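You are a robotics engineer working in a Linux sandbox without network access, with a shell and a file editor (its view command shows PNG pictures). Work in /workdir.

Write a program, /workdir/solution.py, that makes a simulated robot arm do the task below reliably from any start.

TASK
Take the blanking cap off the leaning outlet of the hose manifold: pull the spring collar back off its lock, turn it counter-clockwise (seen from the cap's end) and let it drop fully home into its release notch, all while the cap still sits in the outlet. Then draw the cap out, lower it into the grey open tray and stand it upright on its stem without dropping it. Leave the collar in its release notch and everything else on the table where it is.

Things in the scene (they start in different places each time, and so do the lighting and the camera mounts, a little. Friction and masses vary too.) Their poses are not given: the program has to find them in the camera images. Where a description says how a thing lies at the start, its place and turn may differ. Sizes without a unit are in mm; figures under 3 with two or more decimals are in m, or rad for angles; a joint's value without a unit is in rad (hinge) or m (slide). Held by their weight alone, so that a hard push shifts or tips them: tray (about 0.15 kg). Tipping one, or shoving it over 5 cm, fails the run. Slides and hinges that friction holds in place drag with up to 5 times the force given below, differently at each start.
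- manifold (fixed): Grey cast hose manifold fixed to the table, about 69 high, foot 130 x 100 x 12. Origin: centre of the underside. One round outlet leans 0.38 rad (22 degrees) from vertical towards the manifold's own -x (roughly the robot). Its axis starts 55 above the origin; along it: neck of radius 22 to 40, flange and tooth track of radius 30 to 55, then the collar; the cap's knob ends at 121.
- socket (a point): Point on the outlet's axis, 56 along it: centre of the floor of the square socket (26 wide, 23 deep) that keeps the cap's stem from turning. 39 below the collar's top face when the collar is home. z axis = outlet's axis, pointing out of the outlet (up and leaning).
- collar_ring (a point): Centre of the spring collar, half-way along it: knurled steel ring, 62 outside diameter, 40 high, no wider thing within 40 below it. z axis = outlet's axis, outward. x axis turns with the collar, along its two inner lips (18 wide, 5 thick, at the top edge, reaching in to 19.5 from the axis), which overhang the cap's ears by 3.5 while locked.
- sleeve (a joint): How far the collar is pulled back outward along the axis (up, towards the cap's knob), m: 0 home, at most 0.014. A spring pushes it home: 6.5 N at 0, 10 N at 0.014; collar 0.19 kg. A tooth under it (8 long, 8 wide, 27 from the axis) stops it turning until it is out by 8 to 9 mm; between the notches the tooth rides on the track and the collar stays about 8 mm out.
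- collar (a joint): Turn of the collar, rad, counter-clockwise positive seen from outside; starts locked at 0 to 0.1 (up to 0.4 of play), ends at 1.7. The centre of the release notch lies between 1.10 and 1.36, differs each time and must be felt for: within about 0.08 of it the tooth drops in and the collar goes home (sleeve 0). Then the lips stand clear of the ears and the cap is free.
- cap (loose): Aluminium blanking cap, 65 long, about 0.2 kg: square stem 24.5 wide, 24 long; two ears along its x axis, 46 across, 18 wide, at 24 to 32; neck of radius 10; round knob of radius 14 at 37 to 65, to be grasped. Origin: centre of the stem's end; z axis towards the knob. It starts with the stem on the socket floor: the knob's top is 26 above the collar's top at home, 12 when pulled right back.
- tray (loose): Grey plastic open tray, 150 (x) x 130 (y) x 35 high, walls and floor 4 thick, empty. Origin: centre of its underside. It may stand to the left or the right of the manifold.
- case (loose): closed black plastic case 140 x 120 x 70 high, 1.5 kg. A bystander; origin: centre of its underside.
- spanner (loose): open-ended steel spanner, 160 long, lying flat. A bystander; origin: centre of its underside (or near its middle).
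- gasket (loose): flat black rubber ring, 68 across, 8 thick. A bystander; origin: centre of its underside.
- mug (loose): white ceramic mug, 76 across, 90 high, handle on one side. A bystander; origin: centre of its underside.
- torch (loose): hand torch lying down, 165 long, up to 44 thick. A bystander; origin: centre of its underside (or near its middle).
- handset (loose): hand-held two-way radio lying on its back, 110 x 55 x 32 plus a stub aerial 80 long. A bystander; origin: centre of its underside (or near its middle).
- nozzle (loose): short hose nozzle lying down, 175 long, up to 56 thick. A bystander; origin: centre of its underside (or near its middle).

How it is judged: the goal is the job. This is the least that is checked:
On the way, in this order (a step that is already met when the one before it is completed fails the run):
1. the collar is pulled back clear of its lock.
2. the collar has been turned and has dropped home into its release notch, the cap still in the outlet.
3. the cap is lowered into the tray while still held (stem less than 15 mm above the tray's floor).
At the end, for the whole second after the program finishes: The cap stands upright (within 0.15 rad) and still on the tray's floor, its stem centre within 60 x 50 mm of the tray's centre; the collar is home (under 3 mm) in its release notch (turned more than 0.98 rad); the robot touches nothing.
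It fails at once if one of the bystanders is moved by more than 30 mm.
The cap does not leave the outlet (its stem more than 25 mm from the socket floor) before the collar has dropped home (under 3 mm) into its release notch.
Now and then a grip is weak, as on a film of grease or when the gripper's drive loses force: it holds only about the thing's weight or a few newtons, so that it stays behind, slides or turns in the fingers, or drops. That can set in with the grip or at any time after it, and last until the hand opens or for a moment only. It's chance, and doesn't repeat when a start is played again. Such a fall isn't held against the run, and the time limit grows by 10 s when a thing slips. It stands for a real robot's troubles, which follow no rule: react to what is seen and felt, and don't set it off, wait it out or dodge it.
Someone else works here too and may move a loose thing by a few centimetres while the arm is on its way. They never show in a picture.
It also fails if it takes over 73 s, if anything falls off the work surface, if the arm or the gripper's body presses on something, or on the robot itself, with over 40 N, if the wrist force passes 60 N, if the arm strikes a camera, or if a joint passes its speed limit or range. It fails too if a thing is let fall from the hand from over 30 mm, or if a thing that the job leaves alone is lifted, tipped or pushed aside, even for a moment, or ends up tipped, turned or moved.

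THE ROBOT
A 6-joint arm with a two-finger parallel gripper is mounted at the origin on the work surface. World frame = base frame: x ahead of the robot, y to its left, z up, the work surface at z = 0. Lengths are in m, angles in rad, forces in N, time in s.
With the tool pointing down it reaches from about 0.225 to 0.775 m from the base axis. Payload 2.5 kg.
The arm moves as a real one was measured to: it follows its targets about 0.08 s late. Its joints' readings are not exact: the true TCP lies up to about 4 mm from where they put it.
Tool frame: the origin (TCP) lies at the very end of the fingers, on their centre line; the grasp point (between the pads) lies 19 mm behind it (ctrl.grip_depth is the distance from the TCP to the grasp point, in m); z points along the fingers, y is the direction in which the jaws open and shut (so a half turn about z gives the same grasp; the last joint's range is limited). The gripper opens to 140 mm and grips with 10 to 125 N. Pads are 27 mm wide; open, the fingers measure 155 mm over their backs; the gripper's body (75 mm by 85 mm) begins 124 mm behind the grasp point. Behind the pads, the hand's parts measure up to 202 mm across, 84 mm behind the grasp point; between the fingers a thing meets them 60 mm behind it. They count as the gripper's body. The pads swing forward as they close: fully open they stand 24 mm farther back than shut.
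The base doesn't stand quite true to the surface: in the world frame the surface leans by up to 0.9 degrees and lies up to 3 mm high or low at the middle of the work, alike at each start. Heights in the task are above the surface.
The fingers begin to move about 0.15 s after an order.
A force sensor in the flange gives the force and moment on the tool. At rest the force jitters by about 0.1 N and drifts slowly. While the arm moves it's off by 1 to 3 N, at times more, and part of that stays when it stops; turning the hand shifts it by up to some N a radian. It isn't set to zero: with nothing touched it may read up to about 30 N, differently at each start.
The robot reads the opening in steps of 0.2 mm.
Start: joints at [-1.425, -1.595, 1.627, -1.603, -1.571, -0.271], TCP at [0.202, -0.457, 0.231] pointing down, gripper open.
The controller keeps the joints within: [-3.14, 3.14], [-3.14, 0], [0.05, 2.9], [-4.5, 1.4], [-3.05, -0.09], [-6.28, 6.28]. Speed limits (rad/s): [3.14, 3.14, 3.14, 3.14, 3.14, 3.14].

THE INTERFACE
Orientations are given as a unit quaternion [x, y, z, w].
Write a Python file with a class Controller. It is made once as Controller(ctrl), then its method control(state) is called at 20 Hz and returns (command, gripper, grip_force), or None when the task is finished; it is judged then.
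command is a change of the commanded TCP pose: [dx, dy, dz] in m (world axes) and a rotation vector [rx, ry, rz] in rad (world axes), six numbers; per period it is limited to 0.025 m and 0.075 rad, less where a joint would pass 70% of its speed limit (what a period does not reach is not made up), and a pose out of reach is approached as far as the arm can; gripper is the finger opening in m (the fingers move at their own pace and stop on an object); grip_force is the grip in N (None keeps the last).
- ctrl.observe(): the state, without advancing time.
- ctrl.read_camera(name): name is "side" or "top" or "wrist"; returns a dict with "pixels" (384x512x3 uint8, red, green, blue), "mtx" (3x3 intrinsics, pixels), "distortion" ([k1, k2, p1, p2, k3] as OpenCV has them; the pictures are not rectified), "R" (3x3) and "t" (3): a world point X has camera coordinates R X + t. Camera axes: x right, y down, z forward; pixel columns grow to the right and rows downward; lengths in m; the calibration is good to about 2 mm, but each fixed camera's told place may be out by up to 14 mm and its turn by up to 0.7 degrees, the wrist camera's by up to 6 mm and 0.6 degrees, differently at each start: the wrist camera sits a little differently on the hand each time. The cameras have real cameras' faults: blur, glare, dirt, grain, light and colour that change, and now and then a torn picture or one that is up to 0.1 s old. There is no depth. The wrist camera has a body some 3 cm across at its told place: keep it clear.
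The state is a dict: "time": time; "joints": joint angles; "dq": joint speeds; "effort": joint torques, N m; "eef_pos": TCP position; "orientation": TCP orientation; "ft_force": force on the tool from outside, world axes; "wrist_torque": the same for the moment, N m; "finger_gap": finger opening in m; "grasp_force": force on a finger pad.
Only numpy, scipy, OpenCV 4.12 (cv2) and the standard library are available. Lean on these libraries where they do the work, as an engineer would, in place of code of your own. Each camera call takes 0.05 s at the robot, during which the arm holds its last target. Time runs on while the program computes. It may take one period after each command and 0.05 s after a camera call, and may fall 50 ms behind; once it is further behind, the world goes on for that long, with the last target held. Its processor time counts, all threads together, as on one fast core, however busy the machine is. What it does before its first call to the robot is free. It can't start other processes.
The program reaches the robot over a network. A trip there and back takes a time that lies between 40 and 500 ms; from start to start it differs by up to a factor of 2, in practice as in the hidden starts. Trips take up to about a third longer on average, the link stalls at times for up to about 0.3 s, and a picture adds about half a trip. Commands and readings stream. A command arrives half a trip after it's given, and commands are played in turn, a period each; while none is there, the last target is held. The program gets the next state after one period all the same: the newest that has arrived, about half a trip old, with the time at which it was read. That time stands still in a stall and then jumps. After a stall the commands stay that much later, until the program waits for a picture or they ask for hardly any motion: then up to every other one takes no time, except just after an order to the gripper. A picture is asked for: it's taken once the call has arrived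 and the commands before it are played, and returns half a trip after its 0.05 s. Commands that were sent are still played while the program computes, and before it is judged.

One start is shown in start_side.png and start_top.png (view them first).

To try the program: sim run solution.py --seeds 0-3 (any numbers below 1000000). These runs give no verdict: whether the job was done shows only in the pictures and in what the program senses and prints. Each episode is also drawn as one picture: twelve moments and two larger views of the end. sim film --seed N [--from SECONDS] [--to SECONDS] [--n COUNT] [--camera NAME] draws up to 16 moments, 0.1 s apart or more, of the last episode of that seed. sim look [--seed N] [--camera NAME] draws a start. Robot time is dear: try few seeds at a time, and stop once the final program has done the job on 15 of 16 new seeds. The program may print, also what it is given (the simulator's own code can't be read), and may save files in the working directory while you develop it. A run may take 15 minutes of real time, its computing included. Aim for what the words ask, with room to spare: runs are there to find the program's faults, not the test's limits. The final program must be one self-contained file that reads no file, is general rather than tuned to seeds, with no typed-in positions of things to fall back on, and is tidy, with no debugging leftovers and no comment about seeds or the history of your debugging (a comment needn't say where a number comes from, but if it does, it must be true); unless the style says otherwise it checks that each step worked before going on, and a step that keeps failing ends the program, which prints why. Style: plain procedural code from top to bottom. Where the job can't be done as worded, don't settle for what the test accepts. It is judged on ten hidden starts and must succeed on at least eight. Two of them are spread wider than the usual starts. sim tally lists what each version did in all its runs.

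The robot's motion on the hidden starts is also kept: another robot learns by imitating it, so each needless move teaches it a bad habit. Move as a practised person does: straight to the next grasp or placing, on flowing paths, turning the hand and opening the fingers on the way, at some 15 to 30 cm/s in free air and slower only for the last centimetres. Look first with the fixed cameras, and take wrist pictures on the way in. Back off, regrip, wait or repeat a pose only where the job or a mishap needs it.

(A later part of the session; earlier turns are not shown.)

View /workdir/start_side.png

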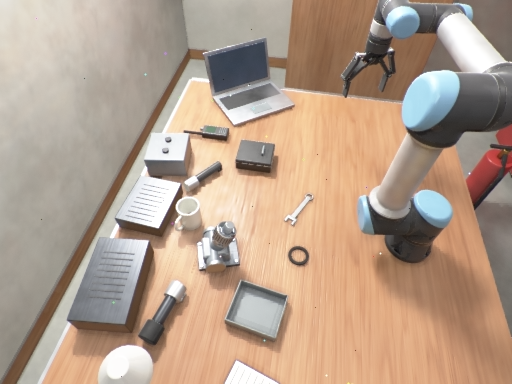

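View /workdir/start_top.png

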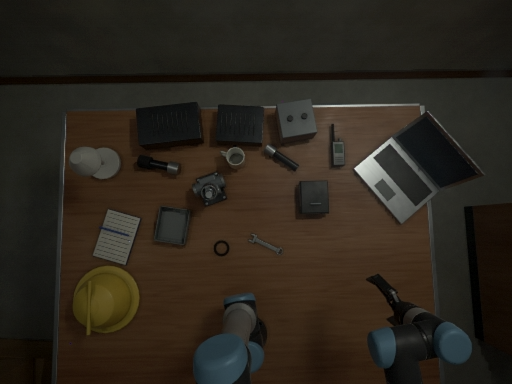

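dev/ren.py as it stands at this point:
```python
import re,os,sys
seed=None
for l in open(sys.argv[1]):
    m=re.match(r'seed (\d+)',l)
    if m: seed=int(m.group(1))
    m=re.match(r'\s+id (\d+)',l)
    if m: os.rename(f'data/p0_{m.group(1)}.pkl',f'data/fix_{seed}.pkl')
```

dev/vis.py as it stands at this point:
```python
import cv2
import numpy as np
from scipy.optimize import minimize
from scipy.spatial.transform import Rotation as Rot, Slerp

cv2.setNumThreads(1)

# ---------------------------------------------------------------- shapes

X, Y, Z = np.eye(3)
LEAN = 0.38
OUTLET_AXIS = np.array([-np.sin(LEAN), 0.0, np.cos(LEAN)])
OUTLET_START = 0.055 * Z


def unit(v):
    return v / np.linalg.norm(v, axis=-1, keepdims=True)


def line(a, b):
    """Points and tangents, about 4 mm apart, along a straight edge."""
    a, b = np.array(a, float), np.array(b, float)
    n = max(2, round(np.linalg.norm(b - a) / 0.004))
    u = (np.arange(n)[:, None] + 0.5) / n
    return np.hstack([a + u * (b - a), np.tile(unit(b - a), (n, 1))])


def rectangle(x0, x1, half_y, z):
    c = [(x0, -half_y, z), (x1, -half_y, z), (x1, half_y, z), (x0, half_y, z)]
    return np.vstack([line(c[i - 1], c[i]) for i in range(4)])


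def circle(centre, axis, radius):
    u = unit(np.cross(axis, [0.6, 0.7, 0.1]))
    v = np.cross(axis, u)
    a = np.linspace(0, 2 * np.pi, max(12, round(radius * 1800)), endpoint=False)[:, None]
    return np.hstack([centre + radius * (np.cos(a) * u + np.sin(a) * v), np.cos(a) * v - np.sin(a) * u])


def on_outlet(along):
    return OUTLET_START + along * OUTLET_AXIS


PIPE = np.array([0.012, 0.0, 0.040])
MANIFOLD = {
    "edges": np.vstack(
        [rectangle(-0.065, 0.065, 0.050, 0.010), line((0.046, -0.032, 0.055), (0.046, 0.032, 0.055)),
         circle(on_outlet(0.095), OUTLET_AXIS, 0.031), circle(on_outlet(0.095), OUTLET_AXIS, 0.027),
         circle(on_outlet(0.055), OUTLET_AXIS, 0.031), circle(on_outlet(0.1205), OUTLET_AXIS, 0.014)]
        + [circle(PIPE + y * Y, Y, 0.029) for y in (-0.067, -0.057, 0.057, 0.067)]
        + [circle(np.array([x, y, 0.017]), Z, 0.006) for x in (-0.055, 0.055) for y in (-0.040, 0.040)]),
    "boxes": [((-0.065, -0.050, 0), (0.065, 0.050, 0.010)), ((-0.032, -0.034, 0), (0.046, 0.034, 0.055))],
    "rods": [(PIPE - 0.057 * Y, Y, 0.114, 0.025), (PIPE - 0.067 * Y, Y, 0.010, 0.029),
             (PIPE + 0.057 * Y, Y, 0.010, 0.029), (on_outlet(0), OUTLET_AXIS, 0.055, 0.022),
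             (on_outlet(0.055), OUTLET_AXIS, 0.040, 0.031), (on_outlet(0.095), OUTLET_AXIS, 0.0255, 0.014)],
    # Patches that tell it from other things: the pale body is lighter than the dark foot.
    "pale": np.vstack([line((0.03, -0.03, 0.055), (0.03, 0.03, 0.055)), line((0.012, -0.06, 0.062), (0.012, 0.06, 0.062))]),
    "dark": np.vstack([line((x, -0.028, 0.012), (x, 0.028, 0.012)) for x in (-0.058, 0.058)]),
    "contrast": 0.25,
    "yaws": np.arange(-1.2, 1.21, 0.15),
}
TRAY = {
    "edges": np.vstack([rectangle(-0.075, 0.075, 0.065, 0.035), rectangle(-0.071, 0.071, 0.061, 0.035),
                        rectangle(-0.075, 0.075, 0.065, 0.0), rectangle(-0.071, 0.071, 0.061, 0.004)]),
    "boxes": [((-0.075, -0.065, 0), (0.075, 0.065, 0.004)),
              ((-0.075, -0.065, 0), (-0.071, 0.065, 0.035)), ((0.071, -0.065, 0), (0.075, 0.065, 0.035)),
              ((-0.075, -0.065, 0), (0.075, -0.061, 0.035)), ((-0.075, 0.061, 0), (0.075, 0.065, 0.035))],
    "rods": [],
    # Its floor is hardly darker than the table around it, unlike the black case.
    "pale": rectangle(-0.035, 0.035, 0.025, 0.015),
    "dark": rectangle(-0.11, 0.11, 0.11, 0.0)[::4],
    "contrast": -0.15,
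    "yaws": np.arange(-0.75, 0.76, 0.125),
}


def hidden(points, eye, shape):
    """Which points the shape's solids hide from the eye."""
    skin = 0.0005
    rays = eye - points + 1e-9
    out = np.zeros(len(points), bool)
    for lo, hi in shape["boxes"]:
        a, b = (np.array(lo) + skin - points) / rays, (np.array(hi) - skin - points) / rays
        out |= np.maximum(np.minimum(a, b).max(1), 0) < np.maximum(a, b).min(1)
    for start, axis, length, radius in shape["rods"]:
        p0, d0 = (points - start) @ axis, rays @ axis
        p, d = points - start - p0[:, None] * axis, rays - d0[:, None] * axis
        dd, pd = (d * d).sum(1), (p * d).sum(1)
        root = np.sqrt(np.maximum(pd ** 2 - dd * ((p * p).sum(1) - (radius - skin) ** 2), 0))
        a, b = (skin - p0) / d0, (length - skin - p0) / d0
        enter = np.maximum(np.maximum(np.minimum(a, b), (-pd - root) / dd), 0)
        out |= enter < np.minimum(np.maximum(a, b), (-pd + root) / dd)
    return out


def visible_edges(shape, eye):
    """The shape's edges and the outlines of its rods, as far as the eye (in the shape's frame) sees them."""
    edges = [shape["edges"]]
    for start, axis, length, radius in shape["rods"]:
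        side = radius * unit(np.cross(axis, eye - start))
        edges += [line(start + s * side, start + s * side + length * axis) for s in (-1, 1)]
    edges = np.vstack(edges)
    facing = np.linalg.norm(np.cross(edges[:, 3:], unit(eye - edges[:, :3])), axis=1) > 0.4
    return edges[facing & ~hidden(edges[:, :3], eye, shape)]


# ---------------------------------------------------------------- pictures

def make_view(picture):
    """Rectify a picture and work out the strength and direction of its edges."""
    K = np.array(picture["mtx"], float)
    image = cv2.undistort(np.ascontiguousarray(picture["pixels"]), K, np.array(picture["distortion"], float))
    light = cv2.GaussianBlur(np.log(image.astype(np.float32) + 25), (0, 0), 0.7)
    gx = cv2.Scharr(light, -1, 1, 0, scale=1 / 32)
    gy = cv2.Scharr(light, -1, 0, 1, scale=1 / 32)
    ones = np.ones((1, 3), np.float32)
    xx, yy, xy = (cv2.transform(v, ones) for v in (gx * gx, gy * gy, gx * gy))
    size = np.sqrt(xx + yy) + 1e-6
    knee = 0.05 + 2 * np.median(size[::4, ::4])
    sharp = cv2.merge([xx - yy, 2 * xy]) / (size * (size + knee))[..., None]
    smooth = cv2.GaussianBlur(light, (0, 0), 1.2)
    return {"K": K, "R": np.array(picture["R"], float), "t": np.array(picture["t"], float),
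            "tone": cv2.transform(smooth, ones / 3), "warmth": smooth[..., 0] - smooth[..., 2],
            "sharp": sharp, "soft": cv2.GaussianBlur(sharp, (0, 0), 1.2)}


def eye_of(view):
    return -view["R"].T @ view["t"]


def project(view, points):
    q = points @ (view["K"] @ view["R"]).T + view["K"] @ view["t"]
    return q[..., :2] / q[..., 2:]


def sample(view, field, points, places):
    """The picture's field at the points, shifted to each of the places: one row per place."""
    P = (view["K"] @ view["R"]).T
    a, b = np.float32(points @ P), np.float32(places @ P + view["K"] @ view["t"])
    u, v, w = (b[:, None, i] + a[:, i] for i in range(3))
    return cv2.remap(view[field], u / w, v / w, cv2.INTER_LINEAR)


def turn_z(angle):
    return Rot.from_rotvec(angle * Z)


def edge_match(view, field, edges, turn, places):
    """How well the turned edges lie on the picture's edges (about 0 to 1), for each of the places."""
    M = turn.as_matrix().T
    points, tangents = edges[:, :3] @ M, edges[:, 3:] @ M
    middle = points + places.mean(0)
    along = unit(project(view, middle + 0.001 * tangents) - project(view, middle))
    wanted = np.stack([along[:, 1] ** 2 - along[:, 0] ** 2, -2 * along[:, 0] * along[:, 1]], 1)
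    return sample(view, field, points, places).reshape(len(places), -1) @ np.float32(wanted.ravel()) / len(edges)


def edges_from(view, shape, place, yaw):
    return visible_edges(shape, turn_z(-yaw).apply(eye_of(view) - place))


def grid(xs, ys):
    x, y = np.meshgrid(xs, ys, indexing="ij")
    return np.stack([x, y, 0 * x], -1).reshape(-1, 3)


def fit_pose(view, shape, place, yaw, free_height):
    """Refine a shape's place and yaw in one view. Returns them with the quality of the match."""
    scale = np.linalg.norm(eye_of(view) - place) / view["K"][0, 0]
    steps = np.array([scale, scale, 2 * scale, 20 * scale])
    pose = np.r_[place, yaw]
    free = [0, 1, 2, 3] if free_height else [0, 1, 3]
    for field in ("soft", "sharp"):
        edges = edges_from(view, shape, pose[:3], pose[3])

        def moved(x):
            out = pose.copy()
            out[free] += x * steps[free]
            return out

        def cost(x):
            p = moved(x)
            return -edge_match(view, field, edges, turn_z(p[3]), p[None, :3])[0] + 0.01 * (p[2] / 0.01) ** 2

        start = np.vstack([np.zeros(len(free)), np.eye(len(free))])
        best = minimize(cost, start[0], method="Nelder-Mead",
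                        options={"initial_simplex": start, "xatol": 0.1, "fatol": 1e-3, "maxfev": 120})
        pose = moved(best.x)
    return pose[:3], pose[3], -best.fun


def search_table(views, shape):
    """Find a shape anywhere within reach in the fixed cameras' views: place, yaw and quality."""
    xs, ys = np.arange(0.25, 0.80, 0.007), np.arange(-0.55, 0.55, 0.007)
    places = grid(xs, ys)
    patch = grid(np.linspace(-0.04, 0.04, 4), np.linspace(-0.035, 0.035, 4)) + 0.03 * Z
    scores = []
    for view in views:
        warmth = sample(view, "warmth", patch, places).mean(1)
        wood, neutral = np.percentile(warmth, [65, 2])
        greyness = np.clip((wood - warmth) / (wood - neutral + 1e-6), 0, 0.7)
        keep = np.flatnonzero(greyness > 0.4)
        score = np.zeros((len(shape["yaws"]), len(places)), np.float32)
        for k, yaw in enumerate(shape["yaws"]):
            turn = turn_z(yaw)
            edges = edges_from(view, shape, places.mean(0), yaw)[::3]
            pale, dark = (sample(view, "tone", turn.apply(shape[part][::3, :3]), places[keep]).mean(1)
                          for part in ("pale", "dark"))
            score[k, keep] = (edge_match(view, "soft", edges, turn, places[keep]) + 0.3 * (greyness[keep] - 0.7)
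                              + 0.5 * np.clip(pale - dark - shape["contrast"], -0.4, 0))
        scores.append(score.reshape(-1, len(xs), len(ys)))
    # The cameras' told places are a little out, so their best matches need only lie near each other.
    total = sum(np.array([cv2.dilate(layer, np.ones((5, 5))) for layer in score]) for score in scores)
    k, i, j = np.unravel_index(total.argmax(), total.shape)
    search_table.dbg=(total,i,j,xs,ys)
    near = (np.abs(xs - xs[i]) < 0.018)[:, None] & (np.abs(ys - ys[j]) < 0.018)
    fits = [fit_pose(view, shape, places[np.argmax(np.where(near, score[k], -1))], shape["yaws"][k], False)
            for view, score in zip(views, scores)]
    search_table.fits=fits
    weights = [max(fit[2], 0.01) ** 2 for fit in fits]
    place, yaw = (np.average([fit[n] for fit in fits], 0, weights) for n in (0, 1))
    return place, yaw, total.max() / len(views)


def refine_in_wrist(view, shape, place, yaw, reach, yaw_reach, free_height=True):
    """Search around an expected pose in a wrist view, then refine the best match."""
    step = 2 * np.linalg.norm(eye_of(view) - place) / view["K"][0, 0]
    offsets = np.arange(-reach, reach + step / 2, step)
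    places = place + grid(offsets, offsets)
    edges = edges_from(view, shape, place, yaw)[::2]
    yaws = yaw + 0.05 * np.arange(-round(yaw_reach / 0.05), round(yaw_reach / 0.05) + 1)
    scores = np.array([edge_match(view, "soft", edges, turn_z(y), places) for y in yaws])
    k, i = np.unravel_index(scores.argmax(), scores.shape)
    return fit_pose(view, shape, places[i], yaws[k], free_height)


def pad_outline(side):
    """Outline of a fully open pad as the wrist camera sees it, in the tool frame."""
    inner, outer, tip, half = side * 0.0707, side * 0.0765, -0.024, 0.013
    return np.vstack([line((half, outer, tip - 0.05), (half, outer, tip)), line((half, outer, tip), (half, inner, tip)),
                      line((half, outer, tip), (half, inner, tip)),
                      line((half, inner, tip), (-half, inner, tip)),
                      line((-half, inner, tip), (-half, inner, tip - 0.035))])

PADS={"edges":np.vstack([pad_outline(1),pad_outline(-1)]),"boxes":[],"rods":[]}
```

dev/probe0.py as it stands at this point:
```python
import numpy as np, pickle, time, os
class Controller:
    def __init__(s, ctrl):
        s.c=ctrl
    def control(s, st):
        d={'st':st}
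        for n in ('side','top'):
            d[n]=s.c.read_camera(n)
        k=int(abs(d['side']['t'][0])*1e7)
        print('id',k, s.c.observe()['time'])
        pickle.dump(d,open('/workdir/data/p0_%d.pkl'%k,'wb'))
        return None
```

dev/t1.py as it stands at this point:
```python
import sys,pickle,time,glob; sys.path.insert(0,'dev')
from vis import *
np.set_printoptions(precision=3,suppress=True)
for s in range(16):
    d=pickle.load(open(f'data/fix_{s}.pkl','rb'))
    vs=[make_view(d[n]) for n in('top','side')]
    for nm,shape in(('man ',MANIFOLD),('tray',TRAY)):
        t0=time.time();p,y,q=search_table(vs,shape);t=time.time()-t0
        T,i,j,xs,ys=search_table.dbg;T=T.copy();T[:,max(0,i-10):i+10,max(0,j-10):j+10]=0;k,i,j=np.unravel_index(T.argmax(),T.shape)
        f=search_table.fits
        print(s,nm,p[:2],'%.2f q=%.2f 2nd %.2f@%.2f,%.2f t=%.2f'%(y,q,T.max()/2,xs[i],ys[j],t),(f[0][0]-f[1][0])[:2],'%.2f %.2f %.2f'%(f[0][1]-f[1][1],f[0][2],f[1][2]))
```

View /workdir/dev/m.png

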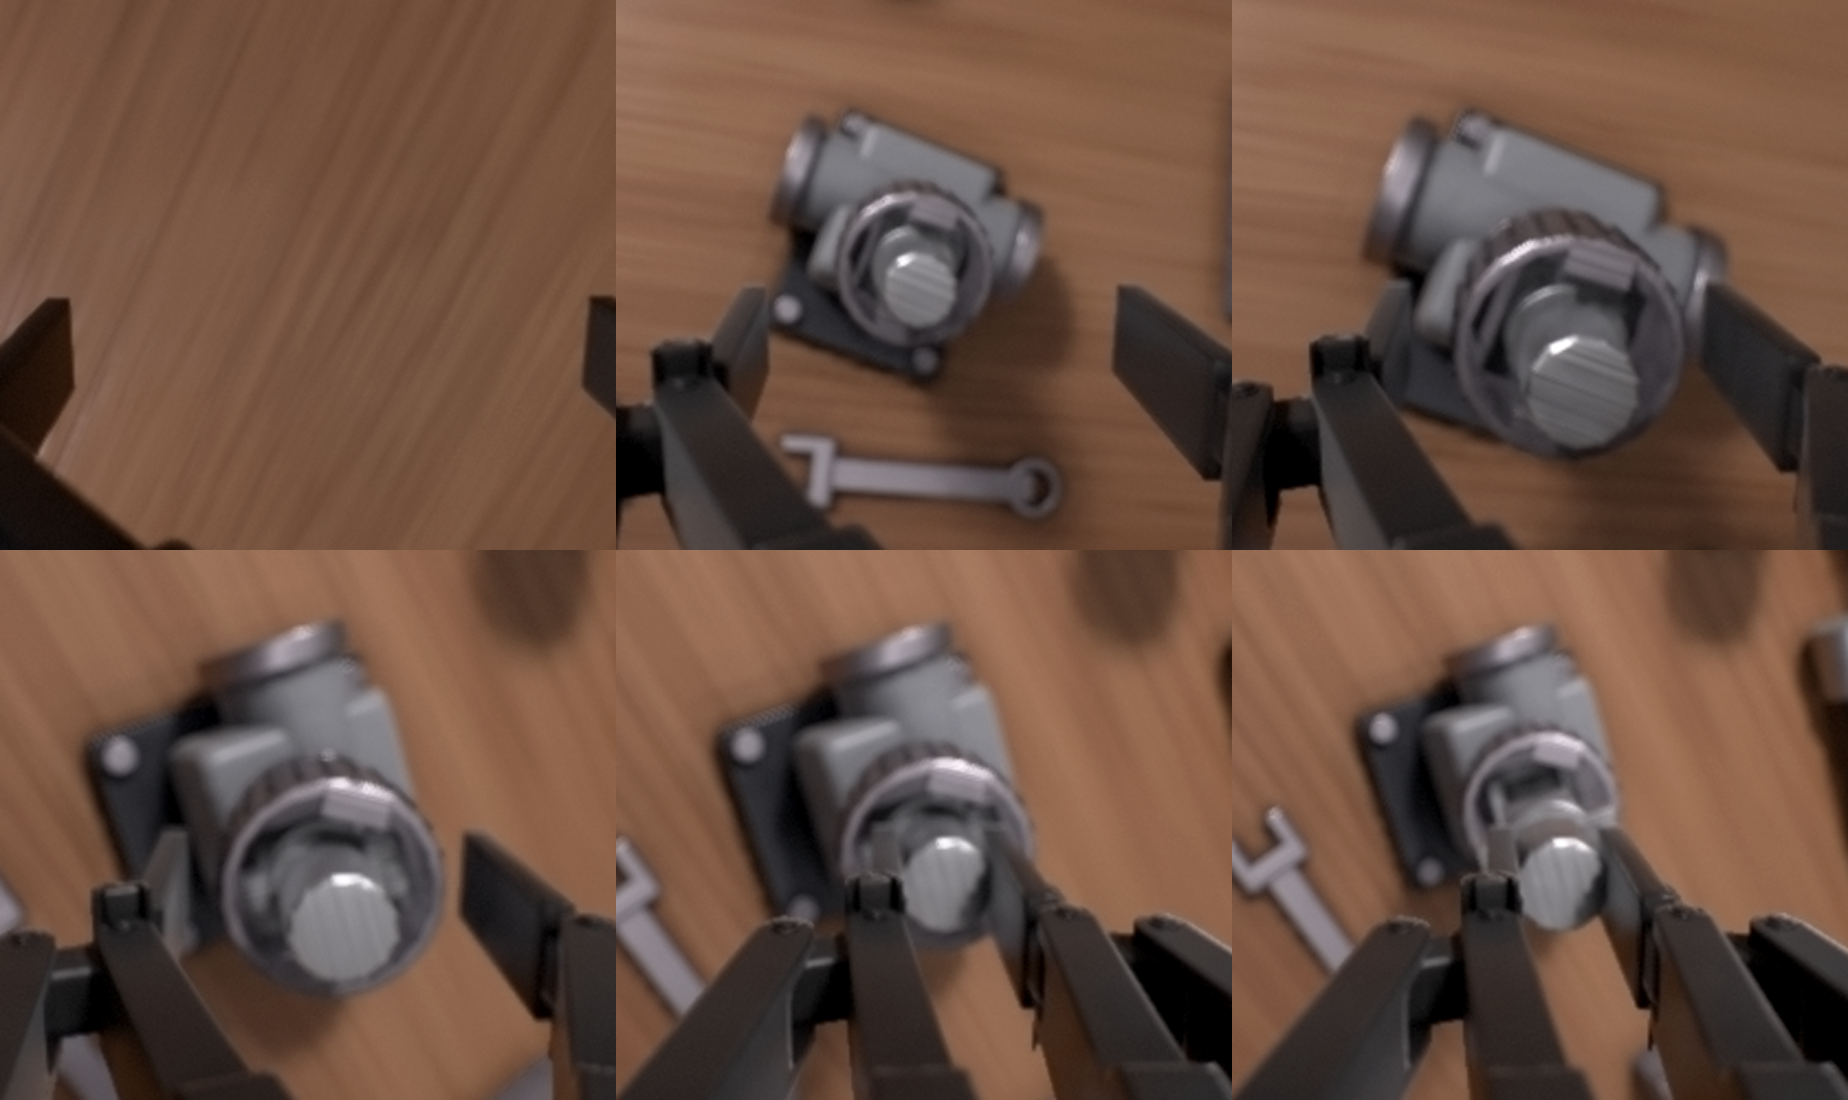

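```bash
cd /workdir; cat > solution.py <<'E'
"""Take the blanking cap off the hose manifold's outlet and stand it in the tray.

Things are found by laying edge models of them over the camera pictures; the collar is worked by feel.
The job is one generator, do_job(), that yields a command each period. Lengths are in m, angles in rad.
"""
from types import SimpleNamespace

import cv2
import numpy as np
from scipy.interpolate import BPoly
from scipy.optimize import minimize
from scipy.spatial.transform import Rotation as Rot, Slerp

cv2.setNumThreads(1)

X, Y, Z = np.eye(3)
PERIOD = 0.05
FREE_SPEED = 0.28
ACCELERATION = 0.7
TURN_RATE = 1.3

# Places of the TCP along the outlet's axis.
LEAN = 0.38
AT_COLLAR = 0.064
AT_KNOB = 0.102
AT_LOOK = 0.160
SOCKET_FLOOR = 0.056

PULL = 0.012            # clear of the lock, short of the sleeve's end stop
TRACK = 0.0085          # how far out the collar rides between the notches
PAST_LOCK = 0.58        # turn that takes the tooth over the track
NOTCH_LEAD = 0.16       # turn from where the tooth is felt to sink to the notch's centre
FIRST_ROLL = 0.35       # so that the jaws end up opening in the plane of the lean
COLLAR_GRIP = 40.0
CAP_GRIP = 22.0
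WRIST_LEVER = 0.30      # force sensor to grasp point
TRAY_FLOOR = 0.004
HOVER = 0.14            # TCP height for the look at the tray


class GiveUp(Exception):
    """A step keeps failing."""


# ---------------------------------------------------------------- shapes

def unit(v):
    return v / np.linalg.norm(v, axis=-1, keepdims=True)


def turn_z(angle):
    return Rot.from_rotvec(angle * Z)


def grid(xs, ys):
    x, y = np.meshgrid(xs, ys, indexing="ij")
    return np.stack([x, y, 0 * x], -1).reshape(-1, 3)


def line(a, b):
    """Rows of point and tangent, about 4 mm apart, along a straight edge."""
    a, b = np.array(a, float), np.array(b, float)
    n = max(2, round(np.linalg.norm(b - a) / 0.004))
    u = (np.arange(n)[:, None] + 0.5) / n
    return np.hstack([a + u * (b - a), np.tile(unit(b - a), (n, 1))])


def rectangle(half_x, half_y, z):
    c = [(-half_x, -half_y, z), (half_x, -half_y, z), (half_x, half_y, z), (-half_x, half_y, z)]
    return np.vstack([line(c[i - 1], c[i]) for i in range(4)])


def circle(centre, axis, radius):
    u = unit(np.cross(axis, [0.6, 0.7, 0.1]))
    v = np.cross(axis, u)
    a = np.linspace(0, 2 * np.pi, max(12, round(radius * 1800)), endpoint=False)[:, None]
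    return np.hstack([centre + radius * (np.cos(a) * u + np.sin(a) * v), np.cos(a) * v - np.sin(a) * u])


def on_outlet(along):
    return 0.055 * Z + along * OUTLET_AXIS


def pad_outline(side):
    """Outline of a fully open pad as the wrist camera sees it, in the tool frame."""
    inner, outer, tip, half = side * 0.0707, side * 0.0765, -0.024, 0.013
    c = [(half, outer, tip - 0.05), (half, outer, tip), (half, inner, tip), (-half, inner, tip),
         (-half, inner, tip - 0.035)]
    return np.vstack([line(a, b) for a, b in zip(c, c[1:])])


# A shape has edges, and solids that hide them: boxes (two corners) and rods (start, axis, length, radius).
# To tell it from other things, its "pale" points must be lighter than its "dark" ones by "contrast" (log ratio).
OUTLET_AXIS = np.array([-np.sin(LEAN), 0.0, np.cos(LEAN)])
PIPE = np.array([0.012, 0.0, 0.040])
MANIFOLD = {
    "edges": np.vstack(
        [rectangle(0.065, 0.050, 0.010), line((0.046, -0.032, 0.055), (0.046, 0.032, 0.055))]
        + [circle(on_outlet(along), OUTLET_AXIS, radius)
           for along, radius in ((0.055, 0.031), (0.095, 0.031), (0.095, 0.027), (0.1205, 0.014))]
        + [circle(PIPE + y * Y, Y, 0.029) for y in (-0.067, -0.057, 0.057, 0.067)]
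        + [circle(np.array([x, y, 0.017]), Z, 0.006) for x in (-0.055, 0.055) for y in (-0.040, 0.040)]),
    "boxes": [((-0.065, -0.050, 0), (0.065, 0.050, 0.010)), ((-0.032, -0.034, 0), (0.046, 0.034, 0.055))],
    "rods": [(PIPE - 0.057 * Y, Y, 0.114, 0.025), (PIPE - 0.067 * Y, Y, 0.010, 0.029),
             (PIPE + 0.057 * Y, Y, 0.010, 0.029), (on_outlet(0), OUTLET_AXIS, 0.055, 0.022),
             (on_outlet(0.055), OUTLET_AXIS, 0.040, 0.031), (on_outlet(0.095), OUTLET_AXIS, 0.0255, 0.014)],
    "pale": np.vstack([line((0.03, -0.03, 0.055), (0.03, 0.03, 0.055)),
                       line((0.012, -0.06, 0.062), (0.012, 0.06, 0.062))]),
    "dark": np.vstack([line((x, -0.028, 0.012), (x, 0.028, 0.012)) for x in (-0.058, 0.058)]),
    "contrast": 0.2,
    "yaws": np.arange(-1.35, 1.36, 0.15),
}
TRAY = {
    "edges": np.vstack([rectangle(0.075, 0.065, 0.035), rectangle(0.071, 0.061, 0.035),
                        rectangle(0.075, 0.065, 0.0), rectangle(0.071, 0.061, TRAY_FLOOR)]),
    "boxes": [((-0.075, -0.065, 0), (0.075, 0.065, TRAY_FLOOR)),
              ((-0.075, -0.065, 0), (-0.071, 0.065, 0.035)), ((0.071, -0.065, 0), (0.075, 0.065, 0.035)),
              ((-0.075, -0.065, 0), (0.075, -0.061, 0.035)), ((-0.075, 0.061, 0), (0.075, 0.065, 0.035))],
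    "rods": [],
    "pale": rectangle(0.035, 0.025, 0.015),
    "dark": rectangle(0.11, 0.11, 0.0)[::4],
    "contrast": -0.1,
    "yaws": np.arange(-0.75, 0.76, 0.125),
}
PADS = {"edges": np.vstack([pad_outline(1), pad_outline(-1)]), "boxes": [], "rods": []}


def hidden(points, eye, shape):
    """Which of the points the shape's solids hide from the eye."""
    skin = 0.0005
    rays = eye - points + 1e-9
    out = np.zeros(len(points), bool)
    for lo, hi in shape["boxes"]:
        a, b = (np.array(lo) + skin - points) / rays, (np.array(hi) - skin - points) / rays
        out |= np.maximum(np.minimum(a, b).max(1), 0) < np.maximum(a, b).min(1)
    for start, axis, length, radius in shape["rods"]:
        p0, d0 = (points - start) @ axis, rays @ axis
        p, d = points - start - p0[:, None] * axis, rays - d0[:, None] * axis
        dd, pd = (d * d).sum(1), (p * d).sum(1)
        root = np.sqrt(np.maximum(pd ** 2 - dd * ((p * p).sum(1) - (radius - skin) ** 2), 0))
        a, b = (skin - p0) / d0, (length - skin - p0) / d0
        enter = np.maximum(np.maximum(np.minimum(a, b), (-pd - root) / dd), 0)
        out |= enter < np.minimum(np.maximum(a, b), (-pd + root) / dd)
    return out


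def visible_edges(view, shape, place, yaw):
    """The shape's edges and the outlines of its rods, as far as the camera sees them, in the shape's frame."""
    eye = turn_z(-yaw).apply(view["eye"] - place)
    edges = [shape["edges"]]
    for start, axis, length, radius in shape["rods"]:
        side = radius * unit(np.cross(axis, eye - start))
        edges += [line(start + s * side, start + s * side + length * axis) for s in (-1, 1)]
    edges = np.vstack(edges)
    across = np.linalg.norm(np.cross(edges[:, 3:], unit(eye - edges[:, :3])), axis=1) > 0.2
    return edges[across & ~hidden(edges[:, :3], eye, shape)]


# ---------------------------------------------------------------- seeing

def make_view(picture, R, t):
    """Rectify a picture and work out its tone, its warmth, and the strength and direction of its edges."""
    K = np.array(picture["mtx"], float)
    image = cv2.undistort(np.ascontiguousarray(picture["pixels"]), K, np.array(picture["distortion"], float))
    light = cv2.GaussianBlur(np.log(image.astype(np.float32) + 25), (0, 0), 0.7)
    gx = cv2.Scharr(light, -1, 1, 0, scale=1 / 32)
    gy = cv2.Scharr(light, -1, 0, 1, scale=1 / 32)
    ones = np.ones((1, 3), np.float32)
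    xx, yy, xy = (cv2.transform(v, ones) for v in (gx * gx, gy * gy, gx * gy))
    size = np.sqrt(xx + yy) + 1e-6
    knee = 0.05 + 2 * np.median(size[::4, ::4])
    sharp = cv2.merge([xx - yy, 2 * xy]) / (size * (size + knee))[..., None]
    smooth = cv2.GaussianBlur(light, (0, 0), 1.2)
    return {"KR": K @ R, "Kt": K @ t, "eye": -R.T @ t, "focal": K[0, 0],
            "tone": cv2.transform(smooth, ones / 3), "warmth": smooth[..., 0] - smooth[..., 2],
            "sharp": sharp, "soft": cv2.GaussianBlur(sharp, (0, 0), 1.2)}


def project(view, points):
    q = points @ view["KR"].T + view["Kt"]
    return q[..., :2] / q[..., 2:]


def pixel_size(view, place):
    return np.linalg.norm(view["eye"] - place) / view["focal"]


def sample(view, field, points, places):
    """A field of the view at the points, shifted to each of the places: one row per place."""
    a, b = np.float32(points @ view["KR"].T), np.float32(places @ view["KR"].T + view["Kt"])
    u, v, w = (b[:, None, i] + a[:, i] for i in range(3))
    return cv2.remap(view[field], u / w, v / w, cv2.INTER_LINEAR)


def edge_match(view, field, edges, yaw, places):
    """How well the edges lie on the picture's edges (about 0 to 1), for each of the places."""
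    turn = turn_z(yaw).as_matrix().T
    points, tangents = edges[:, :3] @ turn, edges[:, 3:] @ turn
    middle = points + places.mean(0)
    du, dv = unit(project(view, middle + 0.001 * tangents) - project(view, middle)).T
    wanted = np.float32(np.stack([dv * dv - du * du, -2 * du * dv], 1))
    return sample(view, field, points, places).reshape(len(places), -1) @ wanted.ravel() / len(edges)


def fit_pose(view, shape, place, yaw, free_height):
    """Refine a shape's place and yaw in one view; returns them with the quality of the match."""
    steps = np.diag([1, 1, 2, 20.0])[[0, 1, 2, 3] if free_height else [0, 1, 3]] * pixel_size(view, place)
    simplex = np.vstack([np.zeros(len(steps)), np.eye(len(steps))])
    pose, height = np.r_[place, yaw], place[2]

    def cost(x, field, edges, start):
        p = start + x @ steps
        return ((p[2] - height) / 0.1) ** 2 - edge_match(view, field, edges, p[3], p[None, :3])[0]

    for field in ("soft", "sharp"):
        best = minimize(cost, simplex[0], (field, visible_edges(view, shape, pose[:3], pose[3]), pose),
                        "Nelder-Mead", options={"initial_simplex": simplex, "xatol": 0.1, "fatol": 1e-3, "maxfev": 120})
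        pose = pose + best.x @ steps
    return pose[:3], pose[3], -best.fun


def search_near(view, shape, place, yaw, reach, yaw_reach):
    """Find a shape near its expected pose in a wrist view: place, yaw and quality."""
    step = 2 * pixel_size(view, place)
    offsets = np.arange(-reach, reach + step / 2, step)
    places = place + grid(offsets, offsets)
    edges = visible_edges(view, shape, place, yaw)[::2]
    yaws = yaw + np.linspace(-yaw_reach, yaw_reach, 1 + round(yaw_reach / 0.025))
    scores = np.array([edge_match(view, "soft", edges, y, places) for y in yaws])
    k, i = np.unravel_index(scores.argmax(), scores.shape)
    return fit_pose(view, shape, places[i], yaws[k], True)


def score_places(view, shape, places):
    """How much each place looks like the shape, by its edges, greyness and contrast: one row per yaw."""
    patch = grid(np.linspace(-0.04, 0.04, 4), np.linspace(-0.035, 0.035, 4)) + 0.03 * Z
    warmth = sample(view, "warmth", patch, places).mean(1)
    table, neutral = np.percentile(warmth, [65, 2])
    greyness = np.clip((table - warmth) / (table - neutral + 1e-6), 0, 0.7)
    keep = np.flatnonzero(greyness >= min(0.4, greyness.max()))
    score = np.zeros((len(shape["yaws"]), len(places)), np.float32)
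    for k, yaw in enumerate(shape["yaws"]):
        edges = visible_edges(view, shape, places.mean(0), yaw)[::3]
        pale, dark = (sample(view, "tone", turn_z(yaw).apply(shape[part][::3, :3]), places[keep]).mean(1)
                      for part in ("pale", "dark"))
        score[k, keep] = (edge_match(view, "soft", edges, yaw, places[keep]) + 0.3 * (greyness[keep] - 0.7)
                          + 0.7 * np.minimum(pale - dark - shape["contrast"], 0))
    return np.maximum(score, 0)


def search_table(views, shape):
    """Find a shape anywhere within reach in the fixed cameras' views: the likeliest places and yaws, best first."""
    xs, ys = np.arange(0.25, 0.80, 0.007), np.arange(-0.55, 0.55, 0.007)
    places = grid(xs, ys)
    scores = [score_places(view, shape, places) for view in views]
    # The cameras' told places are a little out, so their best matches need only lie near each other.
    total = np.mean([[cv2.dilate(row.reshape(len(xs), -1), np.ones((5, 5))).ravel() for row in score]
                     for score in scores], 0)
    found, floor = [], 0.5 * total.max()
    while len(found) < 3 and total.max() > floor:
        k, i = np.unravel_index(total.argmax(), total.shape)
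        distance = np.abs(places - places[i]).max(1)
        fits = [fit_pose(view, shape, places[np.where(distance < 0.018, score[k], -1).argmax()], shape["yaws"][k], False)
                for view, score in zip(views, scores)]
        qualities = np.maximum([fit[2] for fit in fits], 0.01)
        place, yaw = (np.average([fit[n] for fit in fits], 0, qualities ** 2) for n in (0, 1))
        found.append((place, yaw, total[k, i] + 0.5 * qualities.mean()))
        total[:, distance < 0.07] = 0
    return sorted(found, key=lambda f: -f[2])


def fixed_views(arm):
    pictures = [arm.ctrl.read_camera(name) for name in ("top", "side")]
    return [make_view(p, np.array(p["R"]), np.array(p["t"])) for p in pictures]


def wrist_view(arm):
    picture = arm.ctrl.read_camera("wrist")
    turn, shift = arm.camera_error
    return make_view(picture, turn @ picture["R"], turn @ picture["t"] + shift)


def calibrate_wrist_camera(arm):
    """Work out how the wrist camera really sits on the hand from where it sees the open pads."""
    for _ in range(3):
        picture = arm.ctrl.read_camera("wrist")
        R, t = picture["R"] @ arm.rot.as_matrix(), picture["R"] @ arm.pos + picture["t"]
        place, yaw, quality = search_near(make_view(picture, R, t), PADS, np.zeros(3), 0.0, 0.011, 0.0)
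        if quality > 0.4:
            turn = R @ turn_z(yaw).as_matrix() @ R.T
            return turn, t + R @ place - turn @ t
    raise GiveUp("the wrist camera does not see the pads")


# ---------------------------------------------------------------- moving and feeling

def tick(arm, pos=None, rot=None):
    """Spend one period, commanding the given pose or holding the last."""
    pos = arm.pos if pos is None else pos
    rot = arm.rot if rot is None else rot
    command = np.r_[pos - arm.pos, (rot * arm.rot.inv()).as_rotvec()]
    arm.pos, arm.rot = pos, rot
    yield command, arm.gap, arm.grip


def careful_tick(arm, pos=None, rot=None):
    """A tick for work in contact: if the link stalls, hold still until the readings and commands have caught up."""
    before = arm.state["time"]
    yield from tick(arm, pos, rot)
    stalled = 0
    while arm.state["time"] <= before:
        stalled += 1
        yield from tick(arm)
    for _ in range(stalled - 1):
        yield from tick(arm)


def settle(arm, tolerance=0.0005):
    """Wait for the arm to catch up with its commands."""
    for _ in range(30):
        if np.linalg.norm(arm.state["eef_pos"] - arm.pos) < tolerance:
            return
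        yield from tick(arm)
    raise GiveUp("the arm does not reach its target")


def wrench(arm):
    return np.r_[arm.state["ft_force"], arm.state["wrist_torque"]]


def glide(arm, points, rot, speed=FREE_SPEED, start_speed=0.0, end_speed=0.0, turning=(0.0, 0.85), stop=None):
    """Follow the Bezier curve from here through the control points, turning to rot over the given share of it.

    Returns False if stop() cut it short."""
    curve = BPoly(np.array([arm.pos, *points])[:, None], [0, 1])(np.linspace(0, 1, 200))
    run = np.r_[0, np.cumsum(np.linalg.norm(np.diff(curve, axis=0), axis=1))] + np.arange(200) * 1e-9
    share = np.clip((run / run[-1] - turning[0]) / (turning[1] - turning[0]), 0, 1)
    share = share * share * (3 - 2 * share)
    rate = (rot * arm.rot.inv()).magnitude() * np.gradient(share, run) + 1e-9
    pace = np.minimum.reduce([np.minimum(speed, TURN_RATE / rate), np.sqrt(start_speed ** 2 + 2 * ACCELERATION * run),
                              np.sqrt(end_speed ** 2 + 2 * ACCELERATION * (run[-1] - run))])
    times = np.r_[0, np.cumsum(2 * np.diff(run) / (pace[1:] + pace[:-1]))]
    turn = Slerp([0, 1], Rot.concatenate([arm.rot, rot]))
    for t in np.linspace(0, times[-1], 1 + int(np.ceil(times[-1] / PERIOD)))[1:]:
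        yield from tick(arm, np.array([np.interp(t, times, c) for c in curve.T]), turn(np.interp(t, times, share)))
        if stop and stop():
            return False
    return True


def open_fingers(arm, gap):
    """Let go, and wait until the pads are clear."""
    clear = min(arm.state["finger_gap"] + 0.005, gap - 0.002)
    arm.gap = gap
    for _ in range(40):
        if arm.state["finger_gap"] > clear:
            return
        yield from tick(arm)
    raise GiveUp("the fingers do not open")


def close_fingers(arm, width, grip):
    """Close on a thing of this width, zeroing the force sensor just before they touch. True if it is there."""
    arm.gap, arm.grip = width - 0.02, grip
    readings, gaps = [wrench(arm)], []
    for _ in range(40):
        yield from careful_tick(arm)
        gaps.append(arm.state["finger_gap"])
        if gaps[-1] > width + 0.008:
            readings.append(wrench(arm))
        elif arm.state["grasp_force"] > 0.7 * grip or (len(gaps) > 5 and np.ptp(gaps[-4:]) < 0.0005):
            break
    arm.zero = np.mean(readings[-3:], 0)
    return abs(gaps[-1] - width) < 0.008


# ---------------------------------------------------------------- the outlet

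def make_outlet(place, yaw):
    """The outlet's frame, and where the hand is in it: along the axis and rolled about it."""
    frame = turn_z(yaw) * Rot.from_rotvec(-LEAN * Y)
    return SimpleNamespace(start=place + on_outlet(0), axis=frame.apply(Z), frame=frame, along=AT_LOOK, roll=FIRST_ROLL)


def outlet_point(outlet, along):
    return outlet.start + along * outlet.axis


def outlet_hand(outlet):
    return outlet.frame * turn_z(outlet.roll) * Rot.from_rotvec(np.pi * X)


def push(arm, outlet):
    """Outward force on the hand: positive when it presses, negative when it carries the spring."""
    return (wrench(arm) - arm.zero)[:3] @ outlet.axis


def twist(arm, outlet):
    """Counter-clockwise moment on the hand."""
    return (wrench(arm) - arm.zero)[3:] @ outlet.axis


def felt_along(arm, outlet):
    return (arm.state["eef_pos"] - outlet.start) @ outlet.axis


def felt_roll(arm, outlet):
    return outlet.roll + (Rot.from_quat(arm.state["orientation"]) * arm.rot.inv()).as_rotvec() @ outlet.axis


def nudge(arm, outlet, out=0.0, roll=0.0):
    """One step along and about the axis, giving way sideways so that the hand finds the true axis."""
    sideways = np.cross(outlet.axis, (wrench(arm) - arm.zero)[3:]) / WRIST_LEVER
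    outlet.start = outlet.start + np.clip(2.2e-5 * sideways, -0.0005, 0.0005)
    outlet.along += out
    outlet.roll += roll
    yield from careful_tick(arm, outlet_point(outlet, outlet.along), outlet_hand(outlet))


def slide_to(arm, outlet, along, speed=0.15):
    """Move the open hand onto the axis and along it, stopping if it bumps into something."""
    outlet.along = along
    end = outlet_point(outlet, along)
    level = outlet_point(outlet, 0.75 * ((arm.pos - outlet.start) @ outlet.axis) + 0.25 * along)
    arm.zero = wrench(arm)
    if not (yield from glide(arm, [level, level, end], outlet_hand(outlet), speed,
                             stop=lambda: np.linalg.norm((wrench(arm) - arm.zero)[:3]) > 18)):
        raise GiveUp("the hand bumped into something at the outlet")


def find_outlet(arm, candidates):
    """Go to the outlet seen by the fixed cameras and measure it with the wrist camera."""
    arm.gap = 0.09
    for place, yaw, _ in candidates:
        outlet = make_outlet(place, yaw)
        yield from glide(arm, [outlet_point(outlet, AT_LOOK + 0.07), outlet_point(outlet, AT_LOOK)], outlet_hand(outlet))
        yield from settle(arm, 0.001)
        for reach in (0.025, 0.04, 0.04):
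            seen, seen_yaw, quality = search_near(wrist_view(arm), MANIFOLD, place, yaw, reach, 0.15)
            if quality > 0.2 and abs(seen[2]) < 0.015:
                return make_outlet(seen, seen_yaw)
    raise GiveUp("the manifold was not found")


# ---------------------------------------------------------------- the collar

def pull_collar(arm, outlet, step):
    """Pull the collar back. Returns "out", "on track" if it met its end stop early, or "slipped"."""
    end = outlet.along + PULL
    while outlet.along < end - 1e-9:
        yield from nudge(arm, outlet, min(step, end - outlet.along))
        if push(arm, outlet) < -19:
            return "on track"
    return "out" if push(arm, outlet) < -6 else "slipped"


def turn_past_lock(arm, outlet):
    """Turn the pulled collar until its tooth is over the track. False if it slips or catches."""
    start, lightest = outlet.roll, push(arm, outlet) + 5
    for i in range(1, 100):
        turned = outlet.roll - start
        if turned >= PAST_LOCK:
            return True
        step = min(0.012 * i, 0.045, 0.015 + 0.25 * (PAST_LOCK - turned))
        yield from nudge(arm, outlet, -0.0003 if turned > 0.4 else 0.0, step)
        if push(arm, outlet) > lightest or twist(arm, outlet) < -0.8:
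            return False


def feel_for_notch(arm, outlet, track, carried, way):
    """Rest the tooth on the track and turn (way = 1 or -1) until the spring's load comes back onto the hand.

    carried is the push while the hand bears that load. Returns "notch", "end stop" or "slipped"."""
    start = outlet.roll
    while push(arm, outlet) < carried + 7:
        if outlet.along < track - 0.002:
            return "notch"
        yield from nudge(arm, outlet, -0.0002, way * 0.008 * (abs(outlet.roll - start) < 0.07))
    while abs(outlet.roll - start) < 1.15 and outlet.along > track - 0.002:
        yield from nudge(arm, outlet, 8e-6 * (push(arm, outlet) - carried - 13), way * 0.02)
        if push(arm, outlet) < carried + 5:
            return "notch"
        if way * twist(arm, outlet) < -0.9:
            return "end stop"
    return "slipped"


def lower_into_notch(arm, outlet, carried, way):
    """Turn on to the notch's centre while the collar sinks. True if it goes the whole way and meets its seat."""
    top = felt_along(arm, outlet)
    centre = felt_roll(arm, outlet) + way * NOTCH_LEAD
    for _ in range(80):
        load, moment, sunk = push(arm, outlet) - carried, twist(arm, outlet), top - outlet.along
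        if load > 14 and top - felt_along(arm, outlet) > TRACK - 0.0025:
            return True
        if sunk > TRACK + 0.003:
            return False
        if abs(moment) > 0.35:
            centre = outlet.roll + np.clip(0.015 * moment, -0.015, 0.015)
        if sunk > TRACK - 0.002 or abs(centre - outlet.roll) > 0.03:
            step = 0.0002
        else:
            step = 0.0007
        yield from nudge(arm, outlet, -step * np.clip((18 - load) / 8, -1, 1), np.clip(centre - outlet.roll, -0.02, 0.02))
    return False


def work_collar(arm, outlet, known):
    """One try, with the collar in the hand. known.past_lock and known.way carry what was learnt to the next."""
    grasped = outlet.along
    pulled = yield from pull_collar(arm, outlet, 0.0003 if known.touched else 0.001)
    if pulled == "slipped":
        return "the collar slipped while it was pulled"
    known.touched = True
    if pulled == "on track":
        known.past_lock = True
        carried, track = -10.0, grasped + 0.0005
        yield from glide(arm, [outlet_point(outlet, track + 0.002)], arm.rot, 0.03)
        outlet.along = track + 0.002
        yield from settle(arm)
    elif known.past_lock:
        # It was home and not in its lock: it had already dropped into the notch, so put it back there.
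        while outlet.along > grasped + 0.0005:
            yield from nudge(arm, outlet, -0.0006)
        yield from settle(arm, 0.001)
        return None
    else:
        if not (yield from turn_past_lock(arm, outlet)):
            return "the collar slipped or caught while it was turned"
        carried, track = push(arm, outlet), grasped + TRACK
        known.past_lock = True
    felt = yield from feel_for_notch(arm, outlet, track, carried, known.way)
    if felt == "end stop":
        known.way = -1
        return "the collar reached its end stop"
    if felt == "slipped":
        return "the collar slipped on its track"
    if not (yield from lower_into_notch(arm, outlet, carried, known.way)):
        return "the collar was not felt to go home"
    return None


def release_collar(arm, outlet):
    known = SimpleNamespace(touched=False, past_lock=False, way=1)
    for _ in range(5):
        outlet.roll = FIRST_ROLL if known.way > 0 else FIRST_ROLL + 1.5
        yield from slide_to(arm, outlet, AT_COLLAR)
        trouble = "the fingers missed the collar"
        if (yield from close_fingers(arm, 0.060, COLLAR_GRIP)):
            trouble = yield from work_collar(arm, outlet, known)
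        yield from open_fingers(arm, 0.076)
        if trouble is None:
            print("The collar is home in its release notch.")
            return
        print(f"Gripping again: {trouble}.")
    raise GiveUp(trouble)


# ---------------------------------------------------------------- the cap

def holds_cap(arm):
    return arm.state["finger_gap"] > 0.02


def draw_cap(arm, outlet):
    """Grasp the knob and draw the stem out of its socket. Returns "drawn", "locked" or "slipped"."""
    yield from slide_to(arm, outlet, AT_KNOB)
    if not (yield from close_fingers(arm, 0.027, CAP_GRIP)):
        return "slipped"
    step = 0.0
    while outlet.along < AT_KNOB + 0.048:
        step = min(step + 0.0005, 0.002 if outlet.along < AT_KNOB + 0.018 else 0.005)
        yield from nudge(arm, outlet, step)
        if not holds_cap(arm):
            return "slipped"
        if push(arm, outlet) < -9:
            return "locked"
    return "drawn"


def upright(rot, down):
    """The least turn of the hand that makes the direction `down` point straight down."""
    return Rot.align_vectors(-Z, down)[0] * rot


def find_tray(arm, place, yaw):
    """Measure the tray from above it; it may have been moved since the fixed cameras saw it."""
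    for reach, yaw_reach in ((0.06, 0.2), (0.09, 0.5), (0.09, 0.8)):
        seen, seen_yaw, quality = search_near(wrist_view(arm), TRAY, place, yaw, reach, yaw_reach)
        if quality > 0.2 and abs(seen[2]) < 0.015:
            return seen, seen_yaw
    raise GiveUp("the tray was not found")


def set_down(arm, goal):
    """Lower the cap until its stem is felt to touch the tray's floor, as expected with the TCP at goal."""
    arm.zero = wrench(arm)

    def touched():
        return (wrench(arm) - arm.zero)[2] > 5

    above = goal + 0.02 * Z
    yield from glide(arm, [0.3 * above + 0.7 * np.r_[goal[:2], arm.pos[2]], above], arm.rot, 0.2, end_speed=0.06,
                     stop=lambda: not holds_cap(arm))
    while holds_cap(arm) and not touched() and arm.pos[2] > goal[2] - 0.008:
        yield from careful_tick(arm, arm.pos - Z * np.clip(0.2 * (arm.pos[2] - goal[2] - 0.002), 0.00035, 0.003))
    if touched():
        yield from tick(arm, np.r_[arm.pos[:2], arm.state["eef_pos"][2]])
    return holds_cap(arm)


def do_job(arm):
    views = fixed_views(arm)
    arm.camera_error = calibrate_wrist_camera(arm)
    manifolds, trays = search_table(views, MANIFOLD), search_table(views, TRAY)
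    if not trays:
        raise GiveUp("the tray was not found")
    tray, tray_yaw, _ = trays[0]

    outlet = yield from find_outlet(arm, manifolds)
    yield from release_collar(arm, outlet)

    for _ in range(4):
        drawn = yield from draw_cap(arm, outlet)
        if drawn == "drawn":
            break
        print("cap", drawn)
        yield from open_fingers(arm, 0.06)
    else:
        raise GiveUp("the cap does not come out")

    hover = np.r_[tray[:2], HOVER]
    clear = arm.pos + 0.07 * outlet.axis
    yield from glide(arm, [clear, hover + 0.07 * Z, hover], upright(arm.rot, -outlet.axis), start_speed=0.1,
                     turning=(0.1, 0.9), stop=lambda: not holds_cap(arm))
    yield from settle(arm, 0.002)
    if not holds_cap(arm):
        raise GiveUp("dropped")
    tray, tray_yaw = find_tray(arm, tray, tray_yaw)
    if not (yield from set_down(arm, tray + (TRAY_FLOOR + AT_KNOB - SOCKET_FLOOR) * Z)):
        raise GiveUp("dropped")
    yield from open_fingers(arm, 0.06)
    yield from glide(arm, [arm.pos + 0.07 * Z], arm.rot)
    yield from settle(arm, 0.002)
    wrist_view(arm)
    print("The cap stands in the tray.")


class Controller:
    def __init__(self, ctrl):
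        state = ctrl.observe()
        self.arm = SimpleNamespace(ctrl=ctrl, state=state, pos=np.array(state["eef_pos"]),
                                   rot=Rot.from_quat(state["orientation"]), gap=0.14, grip=COLLAR_GRIP,
                                   zero=np.zeros(6), camera_error=None)
        self.job = do_job(self.arm)

    def control(self, state):
        self.arm.state = state
        try:
            return next(self.job, None)
        except GiveUp as why:
            print(f"Giving up: {why}.")
            return None
E
cat > dev/suffix.py <<'E'

# ---- development logging
import pickle, sys
_LOG=[];_PICS=[];_FITS=[]
_tick=tick
def tick(arm,pos=None,rot=None):
    f=sys._getframe(1)
    while f.f_code.co_name in('nudge','careful_tick','glide'): f=f.f_back
    _LOG.append(dict(arm.state,cp=arm.pos if pos is None else pos,cr=(arm.rot if rot is None else rot).as_quat(),tag=f.f_code.co_name,zero=arm.zero))
    yield from _tick(arm,pos,rot)
_sn=search_near
def search_near(view,shape,place,yaw,*a):
    r=_sn(view,shape,place,yaw,*a);_FITS.append((len(_PICS)-1,place,yaw,r))
    print('  fit',[k for k,v in globals().items() if v is shape],np.round(r[0]*1000,1),'d',np.round((r[0]-place)*1000),'yaw %.3f d %.3f q %.2f'%(r[1],r[1]-yaw,r[2]));return r
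_st=search_table
def search_table(v,s):
    r=_st(v,s);print('  table',[(np.round(p[:2],2).tolist(),round(float(q),2)) for p,y,q in r]);return r
class _Ctrl:
    def __init__(s,c): s.c=c
    def __getattr__(s,n): return getattr(s.c,n)
    def read_camera(s,n):
        p=s.c.read_camera(n);_PICS.append((n,p,len(_LOG)));return p
_C=Controller
class Controller(_C):
    def __init__(s,c): _C.__init__(s,_Ctrl(c))
    def control(s,st):
        try: c=_C.control(s,st)
        except Exception:
            import traceback;print(traceback.format_exc());c=None
        if c is None:
            k=int(abs(_PICS[1][1]['t'][0])*1e7);print('id',k)
            pickle.dump((_LOG,_PICS,_FITS,s.arm.camera_error),open('/workdir/data/p0_%d.pkl'%k,'wb'))
        return c
E
cat > dev/go.sh <<'E'
cd /workdir; cat solution.py dev/suffix.py $2 > dev/logged.py; sim run dev/logged.py --seeds $1 > dev/last.txt; python3 dev/ren.py dev/last.txt; grep -v -E '^\s+(id|printed)' dev/last.txt | sed 's/(forces smoothed.*limit)//'; cat dev/last.txt >> dev/all.txt
E
sed -i "s/fix_{seed}/run_{seed}/" dev/ren.py
cat > dev/show.py <<'E'
import pickle,sys,numpy as np
from scipy.spatial.transform import Rotation as Rot
log=pickle.load(open(f'data/run_{sys.argv[1]}.pkl','rb'))[0]
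t0,t1=map(float,sys.argv[2:4]); step=int(sys.argv[4]) if len(sys.argv)>4 else 1
l=[l for l in log if l['tag']=='close_fingers'][0];p0=l['cp'];R0=Rot.from_quat(l['cr'])
for l in log[::step]:
    if not t0<=l['time']<=t1: continue
    R=Rot.from_quat(l['orientation'])
    f=R.inv().apply(l['ft_force']-l['zero'][:3]);m=R.inv().apply(l['wrist_torque']-l['zero'][3:])
    c=R0.inv().apply(l['cp']-p0)*1000;e=R0.inv().apply(l['eef_pos']-p0)*1000
    print('%5.2f %-8.8s c %.1f %.1f %5.1f %.2f|a %5.1f %.2f z%.1f|F %5.1f|M %5.2f %5.2f %5.2f|g %.1f %.0f'%(l['time'],l['tag'],c[0],c[1],-c[2],-(R0.inv()*Rot.from_quat(l['cr'])).as_rotvec()[2],-e[2],-(R0.inv()*R).as_rotvec()[2],l['eef_pos'][2]*1000,-f[2],m[0],m[1],-m[2],l['finger_gap']*1000,l['grasp_force']))
E
cat > dev/t1.py <<'E'
import sys,pickle,time,glob; sys.path.insert(0,'.')
from solution import *
for s in range(16):
    d=pickle.load(open(f'data/fix_{s}.pkl','rb'))
    vs=[make_view(d[n],d[n]['R'],d[n]['t']) for n in('top','side')]
    t0=time.time()
    print(s,*[[(np.round(p[:2],2).tolist(),round(float(q),2)) for p,y,q in search_table(vs,sh)] for sh in(MANIFOLD,TRAY)],'%.2f'%(time.time()-t0))
E
OMP_NUM_THREADS=1 python3 dev/t1.py
```

```text
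0 [([0.6, 0.1], 0.34), ([0.41, 0.35], 0.26), ([0.78, 0.06], 0.16)] [([0.42, 0.35], 0.75), ([0.54, -0.29], 0.54)] 0.63
1 [([0.47, 0.14], 0.35), ([0.41, 0.34], 0.25), ([0.74, 0.1], 0.23)] [([0.4, 0.33], 0.81)] 0.77
2 [([0.49, -0.11], 0.42), ([0.76, 0.06], 0.26)] [([0.58, -0.28], 0.61), ([0.56, 0.26], 0.41)] 0.51
3 [([0.5, -0.04], 0.37)] [([0.56, -0.33], 0.68), ([0.47, 0.24], 0.46)] 0.48
4 [([0.69, 0.09], 0.42), ([0.46, 0.27], 0.23)] [([0.48, 0.26], 0.68)] 0.46
5 [([0.46, 0.14], 0.38), ([0.75, 0.05], 0.21)] [([0.48, 0.34], 0.63), ([0.53, -0.27], 0.47), ([0.66, -0.54], 0.35)] 0.59
6 [([0.49, 0.05], 0.37), ([0.37, 0.3], 0.23)] [([0.36, 0.31], 0.72)] 0.48
7 [([0.58, 0.15], 0.42), ([0.38, 0.29], 0.27)] [([0.4, 0.29], 0.83)] 0.46
8 [([0.53, -0.01], 0.45), ([0.5, 0.28], 0.2)] [([0.5, 0.27], 0.7)] 0.49
9 [([0.6, 0.16], 0.38), ([0.43, 0.36], 0.19)] [([0.44, 0.36], 0.65)] 0.62
10 [([0.62, -0.11], 0.39)] [([0.6, -0.29], 0.55), ([0.57, 0.28], 0.42), ([0.66, -0.53], 0.34)] 0.49
11 [([0.65, -0.01], 0.35)] [([0.39, -0.41], 0.65), ([0.5, 0.29], 0.39)] 0.62
12 [([0.57, -0.02], 0.34), ([0.74, 0.1], 0.27), ([0.47, 0.53], 0.17)] [([0.44, -0.26], 0.77), ([0.46, 0.29], 0.48)] 0.47
13 [([0.55, 0.04], 0.31), ([0.77, 0.03], 0.22), ([0.49, 0.53], 0.12)] [([0.47, -0.35], 0.55), ([0.53, 0.27], 0.44), ([0.66, -0.54], 0.32)] 0.69
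14 [([0.59, 0.05], 0.35), ([0.76, 0.06], 0.23), ([0.46, -0.35], 0.2)] [([0.46, -0.37], 0.79), ([0.52, 0.3], 0.48)] 0.66
15 [([0.48, -0.0], 0.4)] [([0.58, -0.27], 0.73), ([0.52, 0.27], 0.53)] 0.52
```

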